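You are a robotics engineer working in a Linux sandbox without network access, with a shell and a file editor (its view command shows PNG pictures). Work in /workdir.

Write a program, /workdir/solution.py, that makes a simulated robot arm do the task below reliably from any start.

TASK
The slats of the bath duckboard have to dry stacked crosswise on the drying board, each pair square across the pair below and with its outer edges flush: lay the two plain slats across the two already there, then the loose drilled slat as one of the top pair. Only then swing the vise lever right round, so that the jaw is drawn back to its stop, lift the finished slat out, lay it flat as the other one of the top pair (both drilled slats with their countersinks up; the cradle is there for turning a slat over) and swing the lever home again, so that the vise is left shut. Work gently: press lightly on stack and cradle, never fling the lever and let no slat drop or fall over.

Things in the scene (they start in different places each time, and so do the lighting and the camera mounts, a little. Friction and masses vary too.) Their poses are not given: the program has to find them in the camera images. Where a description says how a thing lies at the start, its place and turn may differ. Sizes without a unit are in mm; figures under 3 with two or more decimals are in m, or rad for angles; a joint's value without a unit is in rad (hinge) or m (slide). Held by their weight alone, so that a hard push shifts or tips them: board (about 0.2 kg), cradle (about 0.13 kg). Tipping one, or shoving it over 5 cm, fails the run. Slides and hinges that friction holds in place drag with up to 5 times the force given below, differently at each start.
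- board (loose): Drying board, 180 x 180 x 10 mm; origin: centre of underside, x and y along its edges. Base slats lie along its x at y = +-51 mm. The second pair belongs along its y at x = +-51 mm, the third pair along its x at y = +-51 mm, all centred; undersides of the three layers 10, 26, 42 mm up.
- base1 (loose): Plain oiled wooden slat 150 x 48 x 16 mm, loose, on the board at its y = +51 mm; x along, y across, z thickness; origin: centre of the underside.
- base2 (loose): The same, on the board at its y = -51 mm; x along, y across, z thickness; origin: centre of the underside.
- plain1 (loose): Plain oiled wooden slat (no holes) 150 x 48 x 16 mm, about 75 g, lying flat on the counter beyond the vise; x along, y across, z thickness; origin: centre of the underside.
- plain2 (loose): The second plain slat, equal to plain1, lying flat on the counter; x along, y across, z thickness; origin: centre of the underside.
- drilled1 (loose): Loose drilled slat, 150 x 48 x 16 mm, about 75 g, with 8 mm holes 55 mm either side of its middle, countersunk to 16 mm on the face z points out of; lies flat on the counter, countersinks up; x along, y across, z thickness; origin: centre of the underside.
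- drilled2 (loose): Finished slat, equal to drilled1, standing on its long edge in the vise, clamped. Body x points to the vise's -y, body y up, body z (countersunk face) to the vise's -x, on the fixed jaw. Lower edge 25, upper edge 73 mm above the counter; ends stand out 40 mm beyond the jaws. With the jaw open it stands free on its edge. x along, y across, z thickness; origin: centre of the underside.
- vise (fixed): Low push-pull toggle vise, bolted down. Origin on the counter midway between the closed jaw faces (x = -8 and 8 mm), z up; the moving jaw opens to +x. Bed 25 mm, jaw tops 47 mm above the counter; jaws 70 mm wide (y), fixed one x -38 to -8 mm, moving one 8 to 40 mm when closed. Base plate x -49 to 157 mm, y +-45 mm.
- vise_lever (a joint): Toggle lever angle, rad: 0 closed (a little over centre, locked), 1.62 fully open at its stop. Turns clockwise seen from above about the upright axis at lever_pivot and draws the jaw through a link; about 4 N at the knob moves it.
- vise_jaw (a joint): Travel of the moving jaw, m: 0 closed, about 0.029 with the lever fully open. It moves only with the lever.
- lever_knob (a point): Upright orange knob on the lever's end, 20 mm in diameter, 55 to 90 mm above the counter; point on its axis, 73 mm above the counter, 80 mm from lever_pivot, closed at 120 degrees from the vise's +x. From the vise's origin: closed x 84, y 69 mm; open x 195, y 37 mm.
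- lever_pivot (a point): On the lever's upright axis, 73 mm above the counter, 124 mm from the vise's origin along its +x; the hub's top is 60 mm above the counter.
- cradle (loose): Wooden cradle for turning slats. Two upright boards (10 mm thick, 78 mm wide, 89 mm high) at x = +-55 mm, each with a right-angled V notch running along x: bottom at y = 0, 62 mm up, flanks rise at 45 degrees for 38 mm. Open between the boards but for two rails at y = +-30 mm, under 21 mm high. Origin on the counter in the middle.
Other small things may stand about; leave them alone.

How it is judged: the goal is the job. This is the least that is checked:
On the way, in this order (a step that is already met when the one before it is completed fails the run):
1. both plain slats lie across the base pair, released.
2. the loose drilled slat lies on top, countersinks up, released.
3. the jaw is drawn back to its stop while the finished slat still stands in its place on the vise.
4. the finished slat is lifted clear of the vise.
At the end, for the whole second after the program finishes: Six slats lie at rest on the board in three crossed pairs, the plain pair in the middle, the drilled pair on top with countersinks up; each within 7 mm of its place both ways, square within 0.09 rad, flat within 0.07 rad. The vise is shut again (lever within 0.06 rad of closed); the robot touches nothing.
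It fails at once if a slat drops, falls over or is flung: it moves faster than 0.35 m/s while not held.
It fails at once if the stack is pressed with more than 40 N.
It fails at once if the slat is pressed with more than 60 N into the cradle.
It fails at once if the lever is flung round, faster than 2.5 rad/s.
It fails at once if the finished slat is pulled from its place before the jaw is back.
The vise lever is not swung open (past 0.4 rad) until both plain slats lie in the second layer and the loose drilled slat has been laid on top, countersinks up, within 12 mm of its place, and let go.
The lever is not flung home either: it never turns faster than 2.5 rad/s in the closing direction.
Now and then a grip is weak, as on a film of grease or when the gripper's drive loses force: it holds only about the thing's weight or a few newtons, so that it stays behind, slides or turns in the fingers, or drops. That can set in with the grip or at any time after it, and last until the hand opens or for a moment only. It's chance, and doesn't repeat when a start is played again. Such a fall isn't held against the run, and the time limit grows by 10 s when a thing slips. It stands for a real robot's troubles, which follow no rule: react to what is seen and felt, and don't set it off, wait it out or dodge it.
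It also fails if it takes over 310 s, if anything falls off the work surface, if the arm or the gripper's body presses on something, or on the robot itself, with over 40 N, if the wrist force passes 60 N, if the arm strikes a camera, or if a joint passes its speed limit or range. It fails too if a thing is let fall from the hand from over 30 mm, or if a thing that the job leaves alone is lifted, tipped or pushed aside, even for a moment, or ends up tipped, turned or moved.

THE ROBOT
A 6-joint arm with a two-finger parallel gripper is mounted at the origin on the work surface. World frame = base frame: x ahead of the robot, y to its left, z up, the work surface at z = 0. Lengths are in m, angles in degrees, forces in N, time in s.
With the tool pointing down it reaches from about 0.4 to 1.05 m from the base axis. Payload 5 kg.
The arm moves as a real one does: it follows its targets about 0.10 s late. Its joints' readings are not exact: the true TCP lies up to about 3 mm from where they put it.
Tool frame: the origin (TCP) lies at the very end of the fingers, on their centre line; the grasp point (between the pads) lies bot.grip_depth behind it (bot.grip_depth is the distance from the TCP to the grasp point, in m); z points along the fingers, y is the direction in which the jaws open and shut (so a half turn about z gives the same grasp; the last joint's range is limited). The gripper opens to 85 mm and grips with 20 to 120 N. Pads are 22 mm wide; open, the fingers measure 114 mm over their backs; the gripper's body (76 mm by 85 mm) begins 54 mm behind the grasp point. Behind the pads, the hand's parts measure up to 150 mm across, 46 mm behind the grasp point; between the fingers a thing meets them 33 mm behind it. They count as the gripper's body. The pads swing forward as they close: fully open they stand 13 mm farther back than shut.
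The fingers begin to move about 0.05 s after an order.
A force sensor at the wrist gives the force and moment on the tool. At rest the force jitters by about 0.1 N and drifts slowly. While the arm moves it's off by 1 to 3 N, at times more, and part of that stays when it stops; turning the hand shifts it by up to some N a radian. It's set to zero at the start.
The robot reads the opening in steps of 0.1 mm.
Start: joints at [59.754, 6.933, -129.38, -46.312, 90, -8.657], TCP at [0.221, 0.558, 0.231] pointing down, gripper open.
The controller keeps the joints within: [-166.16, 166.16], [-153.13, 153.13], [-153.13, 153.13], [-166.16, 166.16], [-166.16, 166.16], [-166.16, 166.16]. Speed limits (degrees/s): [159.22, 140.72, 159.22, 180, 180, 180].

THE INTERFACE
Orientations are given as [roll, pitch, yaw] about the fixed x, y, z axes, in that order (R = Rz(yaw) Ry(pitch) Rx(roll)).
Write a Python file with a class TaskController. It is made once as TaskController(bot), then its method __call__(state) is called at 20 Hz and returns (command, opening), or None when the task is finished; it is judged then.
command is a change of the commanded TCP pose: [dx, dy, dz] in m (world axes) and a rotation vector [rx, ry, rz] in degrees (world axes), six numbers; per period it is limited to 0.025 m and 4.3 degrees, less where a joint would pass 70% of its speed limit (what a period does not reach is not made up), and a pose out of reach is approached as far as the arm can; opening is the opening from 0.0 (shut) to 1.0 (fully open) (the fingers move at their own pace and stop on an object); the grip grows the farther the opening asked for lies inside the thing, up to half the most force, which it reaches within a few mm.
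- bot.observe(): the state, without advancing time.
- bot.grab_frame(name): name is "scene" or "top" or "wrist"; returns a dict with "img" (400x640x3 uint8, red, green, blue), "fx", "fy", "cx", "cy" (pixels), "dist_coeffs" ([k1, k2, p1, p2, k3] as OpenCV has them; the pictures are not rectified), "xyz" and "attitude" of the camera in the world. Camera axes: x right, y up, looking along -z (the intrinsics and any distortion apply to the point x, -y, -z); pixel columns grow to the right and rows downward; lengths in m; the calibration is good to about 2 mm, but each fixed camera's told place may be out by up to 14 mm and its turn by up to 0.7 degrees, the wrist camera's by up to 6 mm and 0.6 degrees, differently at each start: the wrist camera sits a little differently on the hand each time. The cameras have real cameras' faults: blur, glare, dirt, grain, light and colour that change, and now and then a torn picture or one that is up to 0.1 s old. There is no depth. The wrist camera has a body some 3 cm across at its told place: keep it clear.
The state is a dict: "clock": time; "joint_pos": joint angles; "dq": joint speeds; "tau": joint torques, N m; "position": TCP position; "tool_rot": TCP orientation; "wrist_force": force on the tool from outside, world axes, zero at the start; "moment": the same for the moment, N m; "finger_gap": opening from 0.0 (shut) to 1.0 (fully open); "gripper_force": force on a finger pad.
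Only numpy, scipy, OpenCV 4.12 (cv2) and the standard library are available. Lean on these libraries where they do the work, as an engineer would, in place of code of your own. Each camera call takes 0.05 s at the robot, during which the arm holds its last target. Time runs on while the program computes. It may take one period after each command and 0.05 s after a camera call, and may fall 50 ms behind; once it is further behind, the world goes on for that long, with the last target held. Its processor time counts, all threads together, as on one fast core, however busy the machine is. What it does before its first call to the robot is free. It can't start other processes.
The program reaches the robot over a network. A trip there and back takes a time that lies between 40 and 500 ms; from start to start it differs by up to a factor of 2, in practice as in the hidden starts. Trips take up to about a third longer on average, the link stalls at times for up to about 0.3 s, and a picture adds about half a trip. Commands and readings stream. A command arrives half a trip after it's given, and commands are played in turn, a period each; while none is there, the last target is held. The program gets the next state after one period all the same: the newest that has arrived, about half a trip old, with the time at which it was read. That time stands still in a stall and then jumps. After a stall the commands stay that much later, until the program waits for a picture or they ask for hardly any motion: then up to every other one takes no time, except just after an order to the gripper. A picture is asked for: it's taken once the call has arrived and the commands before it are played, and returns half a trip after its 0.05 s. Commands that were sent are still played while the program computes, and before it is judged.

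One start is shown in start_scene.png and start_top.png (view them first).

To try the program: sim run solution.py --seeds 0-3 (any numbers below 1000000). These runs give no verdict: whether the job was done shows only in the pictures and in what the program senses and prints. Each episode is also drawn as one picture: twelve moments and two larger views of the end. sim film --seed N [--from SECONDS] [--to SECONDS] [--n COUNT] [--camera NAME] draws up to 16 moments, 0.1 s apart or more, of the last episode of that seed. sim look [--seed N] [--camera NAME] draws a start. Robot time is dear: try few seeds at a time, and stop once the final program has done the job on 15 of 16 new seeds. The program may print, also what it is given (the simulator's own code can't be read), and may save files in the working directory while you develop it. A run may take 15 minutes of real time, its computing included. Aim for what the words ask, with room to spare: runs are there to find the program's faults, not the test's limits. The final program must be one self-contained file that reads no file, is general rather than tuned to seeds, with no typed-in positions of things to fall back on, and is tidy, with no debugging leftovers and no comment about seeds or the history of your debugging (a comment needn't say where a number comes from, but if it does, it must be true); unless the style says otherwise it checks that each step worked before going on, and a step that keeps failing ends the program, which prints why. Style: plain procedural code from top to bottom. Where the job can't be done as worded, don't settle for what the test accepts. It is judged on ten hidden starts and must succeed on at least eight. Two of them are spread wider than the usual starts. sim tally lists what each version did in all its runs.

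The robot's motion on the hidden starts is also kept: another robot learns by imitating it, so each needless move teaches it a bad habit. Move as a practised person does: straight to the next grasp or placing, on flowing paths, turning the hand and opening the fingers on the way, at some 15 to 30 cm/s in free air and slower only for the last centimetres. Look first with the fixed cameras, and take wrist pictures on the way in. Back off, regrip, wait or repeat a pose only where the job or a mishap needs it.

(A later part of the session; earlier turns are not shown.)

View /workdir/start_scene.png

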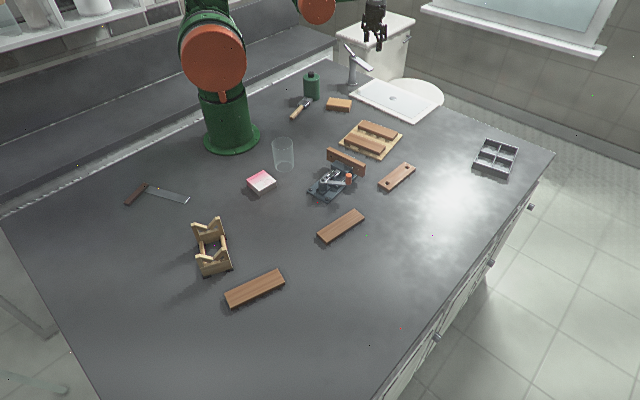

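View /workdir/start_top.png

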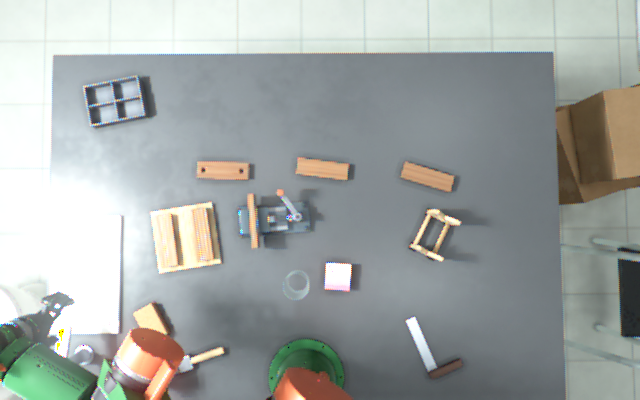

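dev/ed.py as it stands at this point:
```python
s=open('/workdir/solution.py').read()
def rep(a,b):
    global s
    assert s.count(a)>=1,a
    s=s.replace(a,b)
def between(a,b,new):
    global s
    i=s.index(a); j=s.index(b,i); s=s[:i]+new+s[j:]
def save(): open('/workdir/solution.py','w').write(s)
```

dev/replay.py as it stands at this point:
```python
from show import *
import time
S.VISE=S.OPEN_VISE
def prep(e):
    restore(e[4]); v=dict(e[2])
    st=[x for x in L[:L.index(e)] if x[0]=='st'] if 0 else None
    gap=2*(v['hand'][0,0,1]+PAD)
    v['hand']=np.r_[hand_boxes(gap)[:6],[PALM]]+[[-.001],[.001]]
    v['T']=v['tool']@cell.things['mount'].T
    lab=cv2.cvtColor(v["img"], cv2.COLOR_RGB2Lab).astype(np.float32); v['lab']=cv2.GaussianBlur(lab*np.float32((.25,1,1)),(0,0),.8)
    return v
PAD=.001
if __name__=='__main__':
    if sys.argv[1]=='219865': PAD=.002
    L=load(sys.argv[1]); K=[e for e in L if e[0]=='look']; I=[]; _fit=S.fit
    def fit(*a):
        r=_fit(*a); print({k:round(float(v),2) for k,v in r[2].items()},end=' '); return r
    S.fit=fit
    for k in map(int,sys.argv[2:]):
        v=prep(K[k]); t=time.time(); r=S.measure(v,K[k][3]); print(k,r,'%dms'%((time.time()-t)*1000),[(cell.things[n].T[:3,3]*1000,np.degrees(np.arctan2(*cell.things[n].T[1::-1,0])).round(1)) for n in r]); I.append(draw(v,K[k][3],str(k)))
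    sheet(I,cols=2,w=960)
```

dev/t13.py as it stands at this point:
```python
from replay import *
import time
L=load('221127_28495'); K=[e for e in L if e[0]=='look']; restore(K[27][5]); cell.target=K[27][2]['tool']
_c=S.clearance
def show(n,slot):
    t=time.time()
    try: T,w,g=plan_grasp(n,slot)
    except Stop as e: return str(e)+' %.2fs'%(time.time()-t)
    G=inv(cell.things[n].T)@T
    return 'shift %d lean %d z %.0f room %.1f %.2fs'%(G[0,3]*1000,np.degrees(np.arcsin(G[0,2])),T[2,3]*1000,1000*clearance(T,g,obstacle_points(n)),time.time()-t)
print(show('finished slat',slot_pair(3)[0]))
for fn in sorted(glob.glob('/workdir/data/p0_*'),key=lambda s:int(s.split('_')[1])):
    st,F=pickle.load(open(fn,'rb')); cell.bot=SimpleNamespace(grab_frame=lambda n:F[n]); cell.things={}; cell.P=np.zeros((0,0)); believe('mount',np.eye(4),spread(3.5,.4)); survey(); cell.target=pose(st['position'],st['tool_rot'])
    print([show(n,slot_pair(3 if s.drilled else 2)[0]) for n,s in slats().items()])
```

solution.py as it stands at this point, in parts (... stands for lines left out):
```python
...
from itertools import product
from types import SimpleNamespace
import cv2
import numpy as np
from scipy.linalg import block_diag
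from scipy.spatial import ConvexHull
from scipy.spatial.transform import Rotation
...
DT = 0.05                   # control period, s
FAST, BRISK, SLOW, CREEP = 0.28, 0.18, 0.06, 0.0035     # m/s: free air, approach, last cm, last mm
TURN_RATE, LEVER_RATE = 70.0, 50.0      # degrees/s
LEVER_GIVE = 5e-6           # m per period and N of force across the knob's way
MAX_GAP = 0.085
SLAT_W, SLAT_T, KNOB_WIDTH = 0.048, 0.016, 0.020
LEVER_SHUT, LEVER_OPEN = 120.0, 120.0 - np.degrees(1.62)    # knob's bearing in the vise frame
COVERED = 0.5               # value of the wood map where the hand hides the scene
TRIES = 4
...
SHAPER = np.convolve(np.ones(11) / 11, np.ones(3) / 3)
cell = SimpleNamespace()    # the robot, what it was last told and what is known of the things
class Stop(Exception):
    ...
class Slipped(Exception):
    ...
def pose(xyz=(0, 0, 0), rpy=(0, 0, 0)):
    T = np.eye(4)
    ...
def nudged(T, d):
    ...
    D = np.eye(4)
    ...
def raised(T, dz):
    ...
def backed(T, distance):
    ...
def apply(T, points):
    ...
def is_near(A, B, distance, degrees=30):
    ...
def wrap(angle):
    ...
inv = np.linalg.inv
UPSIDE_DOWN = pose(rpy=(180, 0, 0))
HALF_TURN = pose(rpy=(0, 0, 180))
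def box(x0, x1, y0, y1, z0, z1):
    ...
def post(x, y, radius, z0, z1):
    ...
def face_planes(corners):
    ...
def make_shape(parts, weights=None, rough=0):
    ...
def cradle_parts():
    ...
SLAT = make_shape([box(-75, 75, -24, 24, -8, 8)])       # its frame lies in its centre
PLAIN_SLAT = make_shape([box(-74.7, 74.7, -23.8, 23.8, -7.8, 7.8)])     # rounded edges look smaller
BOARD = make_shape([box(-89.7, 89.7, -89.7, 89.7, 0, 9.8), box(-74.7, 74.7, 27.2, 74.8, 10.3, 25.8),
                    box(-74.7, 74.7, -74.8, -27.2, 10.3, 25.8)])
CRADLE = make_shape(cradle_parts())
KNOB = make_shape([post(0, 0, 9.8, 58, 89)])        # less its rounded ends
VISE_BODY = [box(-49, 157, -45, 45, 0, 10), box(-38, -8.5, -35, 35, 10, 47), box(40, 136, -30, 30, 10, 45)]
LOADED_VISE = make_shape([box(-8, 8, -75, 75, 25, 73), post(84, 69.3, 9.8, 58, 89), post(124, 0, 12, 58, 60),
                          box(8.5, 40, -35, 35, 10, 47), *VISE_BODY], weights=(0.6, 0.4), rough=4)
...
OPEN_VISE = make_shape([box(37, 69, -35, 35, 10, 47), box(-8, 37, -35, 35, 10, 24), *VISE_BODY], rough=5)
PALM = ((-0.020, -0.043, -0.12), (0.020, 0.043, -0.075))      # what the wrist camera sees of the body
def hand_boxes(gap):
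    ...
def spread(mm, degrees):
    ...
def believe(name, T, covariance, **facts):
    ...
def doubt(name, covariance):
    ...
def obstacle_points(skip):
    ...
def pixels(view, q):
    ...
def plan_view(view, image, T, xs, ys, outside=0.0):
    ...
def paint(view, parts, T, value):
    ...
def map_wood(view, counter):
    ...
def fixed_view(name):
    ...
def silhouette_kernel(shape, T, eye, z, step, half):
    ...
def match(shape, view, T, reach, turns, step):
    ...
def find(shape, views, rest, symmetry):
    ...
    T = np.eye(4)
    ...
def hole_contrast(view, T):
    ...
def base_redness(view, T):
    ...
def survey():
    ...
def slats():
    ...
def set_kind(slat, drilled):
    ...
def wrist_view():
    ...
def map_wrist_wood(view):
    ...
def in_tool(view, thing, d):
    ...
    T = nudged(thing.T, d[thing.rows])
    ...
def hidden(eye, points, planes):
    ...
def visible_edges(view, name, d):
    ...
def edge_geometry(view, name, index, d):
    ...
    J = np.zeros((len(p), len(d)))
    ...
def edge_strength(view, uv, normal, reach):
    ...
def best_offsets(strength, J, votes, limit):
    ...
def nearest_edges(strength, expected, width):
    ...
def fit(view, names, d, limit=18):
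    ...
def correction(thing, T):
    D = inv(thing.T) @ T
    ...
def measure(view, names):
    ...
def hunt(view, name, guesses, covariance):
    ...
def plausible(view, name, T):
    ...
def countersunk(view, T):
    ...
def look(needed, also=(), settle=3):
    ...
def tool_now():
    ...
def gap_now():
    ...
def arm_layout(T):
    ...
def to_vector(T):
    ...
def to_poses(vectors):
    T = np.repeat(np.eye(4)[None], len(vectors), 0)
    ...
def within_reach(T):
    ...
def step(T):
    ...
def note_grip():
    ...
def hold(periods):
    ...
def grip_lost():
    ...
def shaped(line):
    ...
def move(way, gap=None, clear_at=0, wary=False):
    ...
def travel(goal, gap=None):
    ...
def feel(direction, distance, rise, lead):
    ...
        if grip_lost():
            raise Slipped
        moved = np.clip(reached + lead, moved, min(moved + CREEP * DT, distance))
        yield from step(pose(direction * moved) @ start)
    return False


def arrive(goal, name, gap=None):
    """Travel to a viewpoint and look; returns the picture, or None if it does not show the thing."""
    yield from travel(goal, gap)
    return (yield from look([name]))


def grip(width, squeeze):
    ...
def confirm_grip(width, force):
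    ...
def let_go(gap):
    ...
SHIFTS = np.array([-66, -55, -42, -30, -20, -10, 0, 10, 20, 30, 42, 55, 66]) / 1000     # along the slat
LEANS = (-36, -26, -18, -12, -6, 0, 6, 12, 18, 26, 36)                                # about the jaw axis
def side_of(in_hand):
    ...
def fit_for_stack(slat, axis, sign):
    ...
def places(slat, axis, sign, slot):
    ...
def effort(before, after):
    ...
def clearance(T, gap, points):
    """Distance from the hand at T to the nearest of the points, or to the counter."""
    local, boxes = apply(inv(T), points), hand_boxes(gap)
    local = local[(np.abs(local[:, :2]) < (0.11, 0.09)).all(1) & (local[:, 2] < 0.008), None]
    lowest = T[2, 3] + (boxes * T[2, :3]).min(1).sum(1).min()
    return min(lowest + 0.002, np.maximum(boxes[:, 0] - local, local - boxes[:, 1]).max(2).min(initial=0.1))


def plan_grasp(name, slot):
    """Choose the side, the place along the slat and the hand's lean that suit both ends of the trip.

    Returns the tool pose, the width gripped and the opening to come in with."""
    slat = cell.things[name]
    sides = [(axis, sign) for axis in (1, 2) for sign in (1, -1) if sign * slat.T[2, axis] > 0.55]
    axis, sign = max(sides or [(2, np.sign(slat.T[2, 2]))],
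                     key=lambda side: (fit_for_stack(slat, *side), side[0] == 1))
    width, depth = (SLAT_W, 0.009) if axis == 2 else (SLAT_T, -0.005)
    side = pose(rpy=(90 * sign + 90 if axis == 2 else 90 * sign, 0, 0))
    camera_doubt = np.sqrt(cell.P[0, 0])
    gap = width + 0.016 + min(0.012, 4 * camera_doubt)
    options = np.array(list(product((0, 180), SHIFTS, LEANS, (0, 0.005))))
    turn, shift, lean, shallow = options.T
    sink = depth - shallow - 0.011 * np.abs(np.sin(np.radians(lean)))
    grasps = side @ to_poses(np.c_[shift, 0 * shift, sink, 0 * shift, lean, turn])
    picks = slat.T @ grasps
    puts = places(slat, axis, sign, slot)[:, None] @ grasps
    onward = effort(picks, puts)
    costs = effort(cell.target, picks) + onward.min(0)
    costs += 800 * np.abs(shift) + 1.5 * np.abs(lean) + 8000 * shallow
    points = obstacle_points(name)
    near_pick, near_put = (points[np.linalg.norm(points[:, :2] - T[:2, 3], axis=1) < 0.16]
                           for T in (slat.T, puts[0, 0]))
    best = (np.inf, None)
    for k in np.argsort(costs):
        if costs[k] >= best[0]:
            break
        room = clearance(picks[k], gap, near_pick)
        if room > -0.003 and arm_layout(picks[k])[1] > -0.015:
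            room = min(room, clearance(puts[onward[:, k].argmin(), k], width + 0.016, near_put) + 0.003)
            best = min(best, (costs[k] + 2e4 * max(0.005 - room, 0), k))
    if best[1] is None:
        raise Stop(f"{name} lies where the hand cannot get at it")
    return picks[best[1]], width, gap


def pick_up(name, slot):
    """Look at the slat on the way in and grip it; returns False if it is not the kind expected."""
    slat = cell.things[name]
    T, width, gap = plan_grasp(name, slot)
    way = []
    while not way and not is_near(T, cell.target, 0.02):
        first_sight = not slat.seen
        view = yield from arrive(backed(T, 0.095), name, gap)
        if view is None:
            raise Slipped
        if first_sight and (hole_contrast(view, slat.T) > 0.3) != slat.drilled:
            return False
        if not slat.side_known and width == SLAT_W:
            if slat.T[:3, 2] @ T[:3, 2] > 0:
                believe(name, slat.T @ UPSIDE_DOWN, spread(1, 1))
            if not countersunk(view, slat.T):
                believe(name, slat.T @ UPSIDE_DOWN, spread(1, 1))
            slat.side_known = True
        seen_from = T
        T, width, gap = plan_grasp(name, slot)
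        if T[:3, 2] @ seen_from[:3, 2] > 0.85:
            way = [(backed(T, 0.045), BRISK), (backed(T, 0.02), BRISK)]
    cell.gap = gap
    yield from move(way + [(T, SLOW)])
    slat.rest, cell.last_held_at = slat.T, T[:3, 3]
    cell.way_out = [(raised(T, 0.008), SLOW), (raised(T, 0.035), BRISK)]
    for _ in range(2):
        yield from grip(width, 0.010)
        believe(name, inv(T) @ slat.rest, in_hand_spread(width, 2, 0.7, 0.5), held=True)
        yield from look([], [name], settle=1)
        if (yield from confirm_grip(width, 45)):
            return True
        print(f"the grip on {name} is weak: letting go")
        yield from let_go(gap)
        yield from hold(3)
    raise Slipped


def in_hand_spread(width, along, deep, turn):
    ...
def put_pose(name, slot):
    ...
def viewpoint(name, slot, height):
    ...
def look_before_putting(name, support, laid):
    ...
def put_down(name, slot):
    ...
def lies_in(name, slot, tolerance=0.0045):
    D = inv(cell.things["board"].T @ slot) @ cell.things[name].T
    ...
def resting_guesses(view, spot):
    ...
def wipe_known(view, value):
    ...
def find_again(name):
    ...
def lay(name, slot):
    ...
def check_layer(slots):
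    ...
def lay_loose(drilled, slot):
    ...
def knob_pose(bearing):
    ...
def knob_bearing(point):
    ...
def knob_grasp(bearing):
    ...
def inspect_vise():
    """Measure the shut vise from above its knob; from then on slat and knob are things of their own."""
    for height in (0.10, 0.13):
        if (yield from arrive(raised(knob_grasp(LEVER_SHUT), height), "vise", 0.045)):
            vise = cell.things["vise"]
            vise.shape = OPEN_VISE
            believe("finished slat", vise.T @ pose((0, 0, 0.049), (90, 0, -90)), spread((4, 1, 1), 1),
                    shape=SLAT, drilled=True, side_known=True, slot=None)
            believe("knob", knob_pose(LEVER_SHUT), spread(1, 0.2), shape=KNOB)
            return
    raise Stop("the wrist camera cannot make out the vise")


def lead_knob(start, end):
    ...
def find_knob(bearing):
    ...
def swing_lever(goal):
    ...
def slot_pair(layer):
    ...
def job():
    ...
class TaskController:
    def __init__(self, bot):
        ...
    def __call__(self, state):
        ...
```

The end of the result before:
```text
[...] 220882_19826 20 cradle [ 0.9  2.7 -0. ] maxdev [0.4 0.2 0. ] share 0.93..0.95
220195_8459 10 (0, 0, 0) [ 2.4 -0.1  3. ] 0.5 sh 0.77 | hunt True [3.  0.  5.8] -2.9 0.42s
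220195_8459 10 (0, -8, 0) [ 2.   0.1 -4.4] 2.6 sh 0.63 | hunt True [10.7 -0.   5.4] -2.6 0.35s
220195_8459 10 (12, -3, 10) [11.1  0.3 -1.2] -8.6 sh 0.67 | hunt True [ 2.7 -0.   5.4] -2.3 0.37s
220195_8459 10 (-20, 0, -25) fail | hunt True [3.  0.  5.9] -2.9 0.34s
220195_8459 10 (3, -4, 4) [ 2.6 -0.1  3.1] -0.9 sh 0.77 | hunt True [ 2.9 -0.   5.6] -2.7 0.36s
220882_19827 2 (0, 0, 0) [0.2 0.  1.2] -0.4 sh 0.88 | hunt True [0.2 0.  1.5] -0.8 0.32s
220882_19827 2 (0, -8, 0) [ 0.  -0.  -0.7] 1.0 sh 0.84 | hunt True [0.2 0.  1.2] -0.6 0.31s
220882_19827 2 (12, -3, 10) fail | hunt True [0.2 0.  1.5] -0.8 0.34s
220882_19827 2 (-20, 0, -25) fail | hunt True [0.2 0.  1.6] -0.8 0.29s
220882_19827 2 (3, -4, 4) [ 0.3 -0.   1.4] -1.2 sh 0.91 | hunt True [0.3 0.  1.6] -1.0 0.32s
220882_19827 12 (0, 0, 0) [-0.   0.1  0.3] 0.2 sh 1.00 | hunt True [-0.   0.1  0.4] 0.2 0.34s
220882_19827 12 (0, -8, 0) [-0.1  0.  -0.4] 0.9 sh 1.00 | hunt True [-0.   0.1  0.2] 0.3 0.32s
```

```bash
cd /workdir/dev; python3 - <<'E'
from ed import *
rep("costs += 800 * np.abs(shift) + 1.5 * np.abs(lean)","costs += 600 * np.abs(shift) + 2e4 * shift ** 2 + 1.5 * np.abs(lean)")
rep("costs[k] + 2e4 * max(0.005 - room, 0), k","costs[k] + 1.5e4 * max(0.006 - room, 0) + 5e4 * max(0.002 - room, 0), k")
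rep("def arrive(goal, name, gap=None):","def arrive(goal, name, gap=None, also=()):")
rep("(yield from look([name]))\n","(yield from look([name], also))\n")
rep('''        view = yield from arrive(backed(T, 0.095), name, gap)
''','''        close_by = [n for n, t in cell.things.items() if not t.seen and n != name
                    and clearance(T, gap, apply(t.T, t.shape.cloud)) < 0.009]
        view = yield from arrive(backed(T, 0.095), name, gap, close_by)
''')
rep('''    for height in (0.10, 0.13):
''','''    for height in (0.10, 0.13):
        cell.things["vise"].seen = False
        doubt("vise", spread((2, 2, 0), (0, 0, 2)))
''')
rep("return min(lowest + 0.002,","return min(lowest + 0.006,")
save()
E
sed -i 's/spread(3.5,.4)/spread(.8,.4)/' t13.py; python3 t13.py | grep -v "^\['shift 0 lean 0 z -1 room [0-9.]* 0.0.s', 'shift 0 lean 0 z -1 room [0-9.]* 0.0.s', 'shift 0 lean 0 "; python3 replay.py 220450_13809 3 3;  cp ../m.png ../m0.png; python3 replay.py 221127_28493 7 10 32 0
```

View /workdir/m0.png

View /workdir/m.png

```text
shift 42 lean -26 z 7 room 5.1 0.08s
['shift 30 lean -6 z 0 room 6.9 0.02s', 'shift 0 lean 0 z -1 room 12.2 0.00s', 'shift 0 lean 0 z -1 room 12.2 0.00s']
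['shift 0 lean 0 z -1 room 12.2 0.00s', 'shift 0 lean 0 z -1 room 12.2 0.00s', 'shift -29 lean 35 z 5 room 8.8 0.08s']
['shift 0 lean 0 z -1 room 12.2 0.00s', 'shift 9 lean -12 z 1 room 6.1 0.01s', 'shift 0 lean 0 z -1 room 12.2 0.00s']
['shift 0 lean 0 z -1 room 12.2 0.00s', 'shift 0 lean -11 z 1 room 12.1 0.00s', 'shift 0 lean -12 z 1 room 12.1 0.00s']
['shift 0 lean 0 z -1 room 12.2 0.00s', 'shift -20 lean 0 z -1 room 5.2 0.01s', 'shift 0 lean 0 z -1 room 12.2 0.00s']
['shift 0 lean 0 z -1 room 12.2 0.00s', 'shift 0 lean 0 z -1 room 12.2 0.00s', 'shift 9 lean 0 z 4 room 3.0 0.08s']
{'board': 0.83} {'board': 0.83} 3 ['board'] 50ms [(array([470.6, 348.5,  -0.6]), np.float64(-5.4))]
{'board': 0.83} {'board': 0.83} 3 ['board'] 38ms [(array([470.6, 348.5,  -0.6]), np.float64(-5.4))]
{'board': 0.46} {'board': 0.5} 7 [] 40ms []
{'board': 0.56} {'board': 0.74} 10 ['board'] 36ms [(array([396.5, 279.5,   0.3]), np.float64(0.6))]
{'cradle': 0.37} {'cradle': 0.37} 32 [] 37ms []
{'slat 3': 0.86} {'slat 3': 0.86} 0 ['slat 3'] 36ms [(array([672.9, -62.6,   8. ]), np.float64(82.2))]
```

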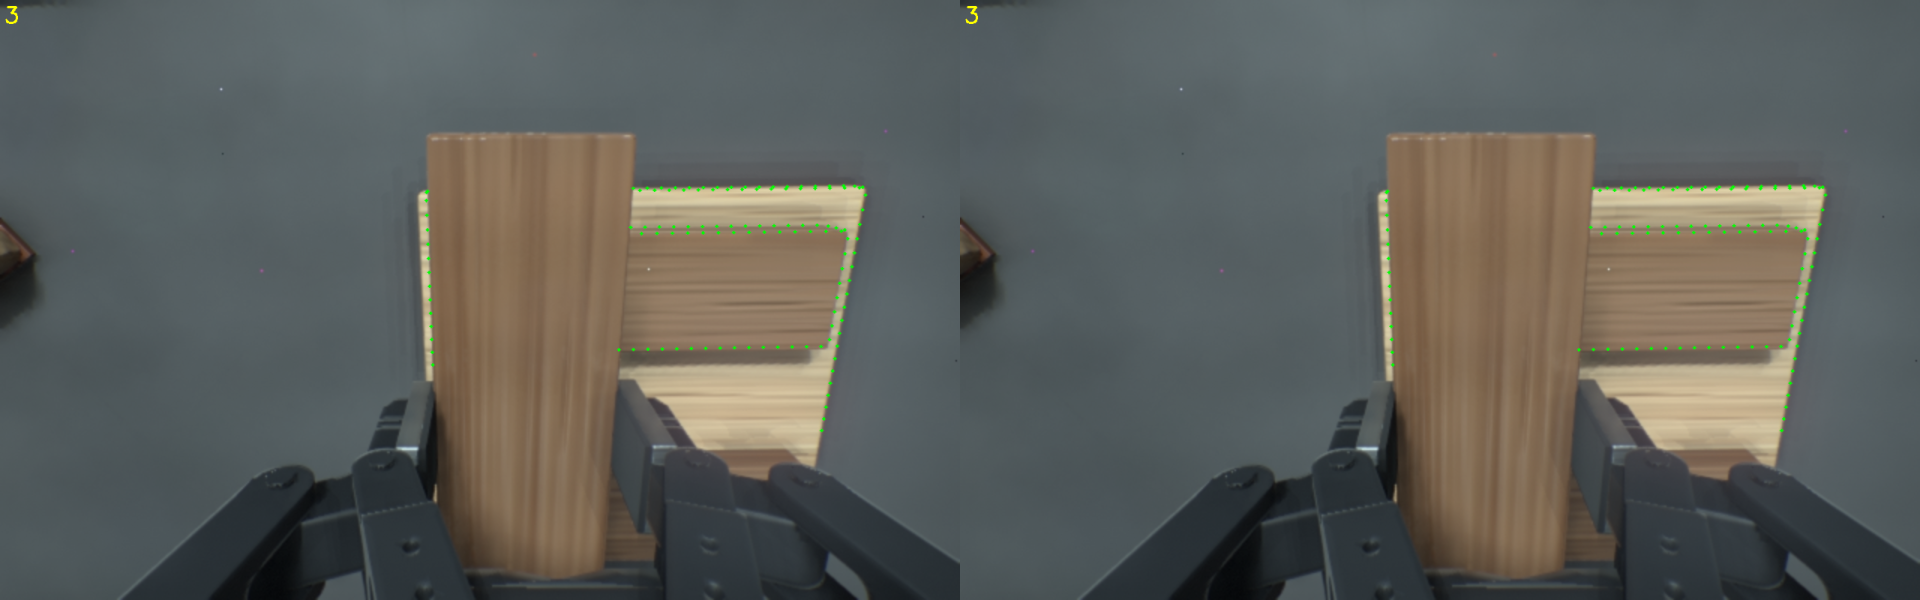

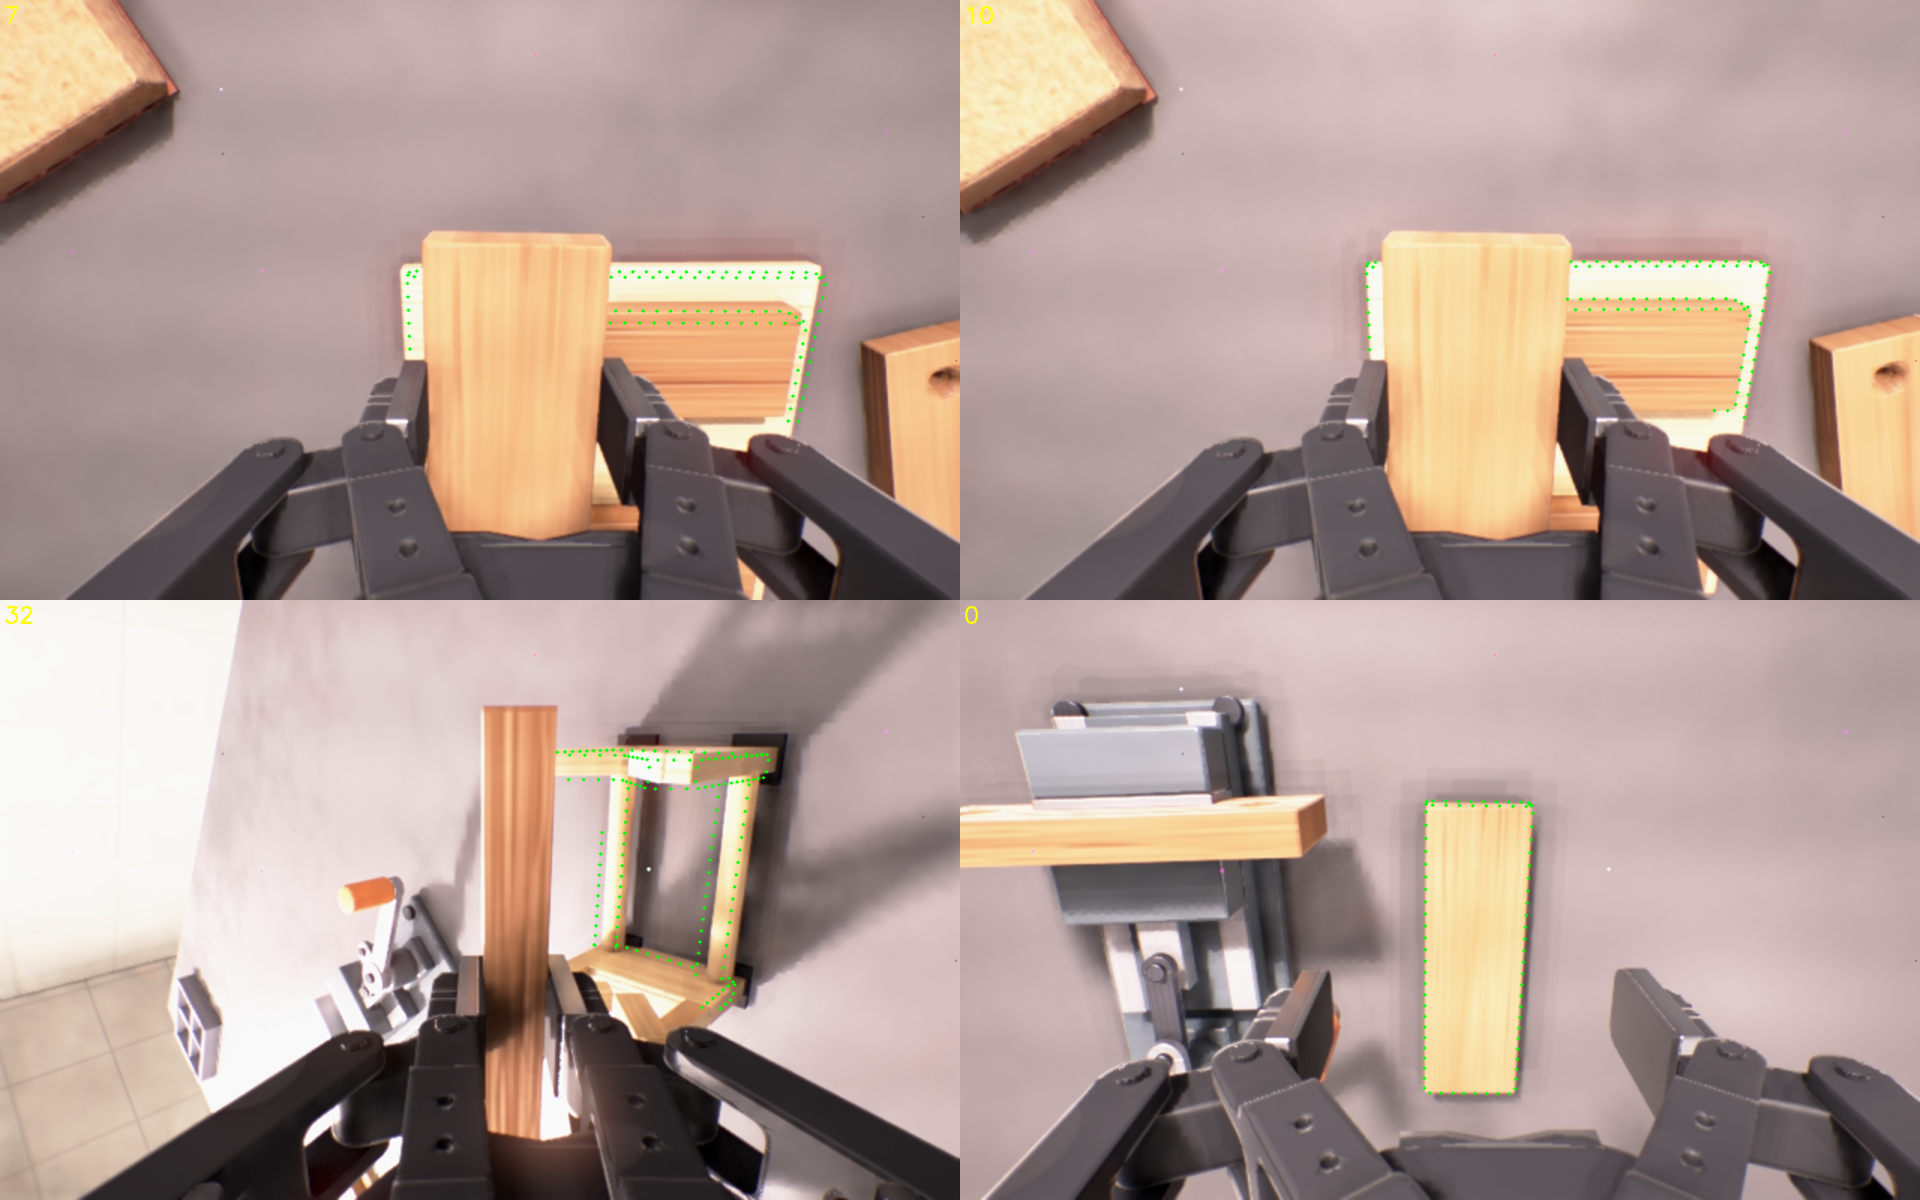

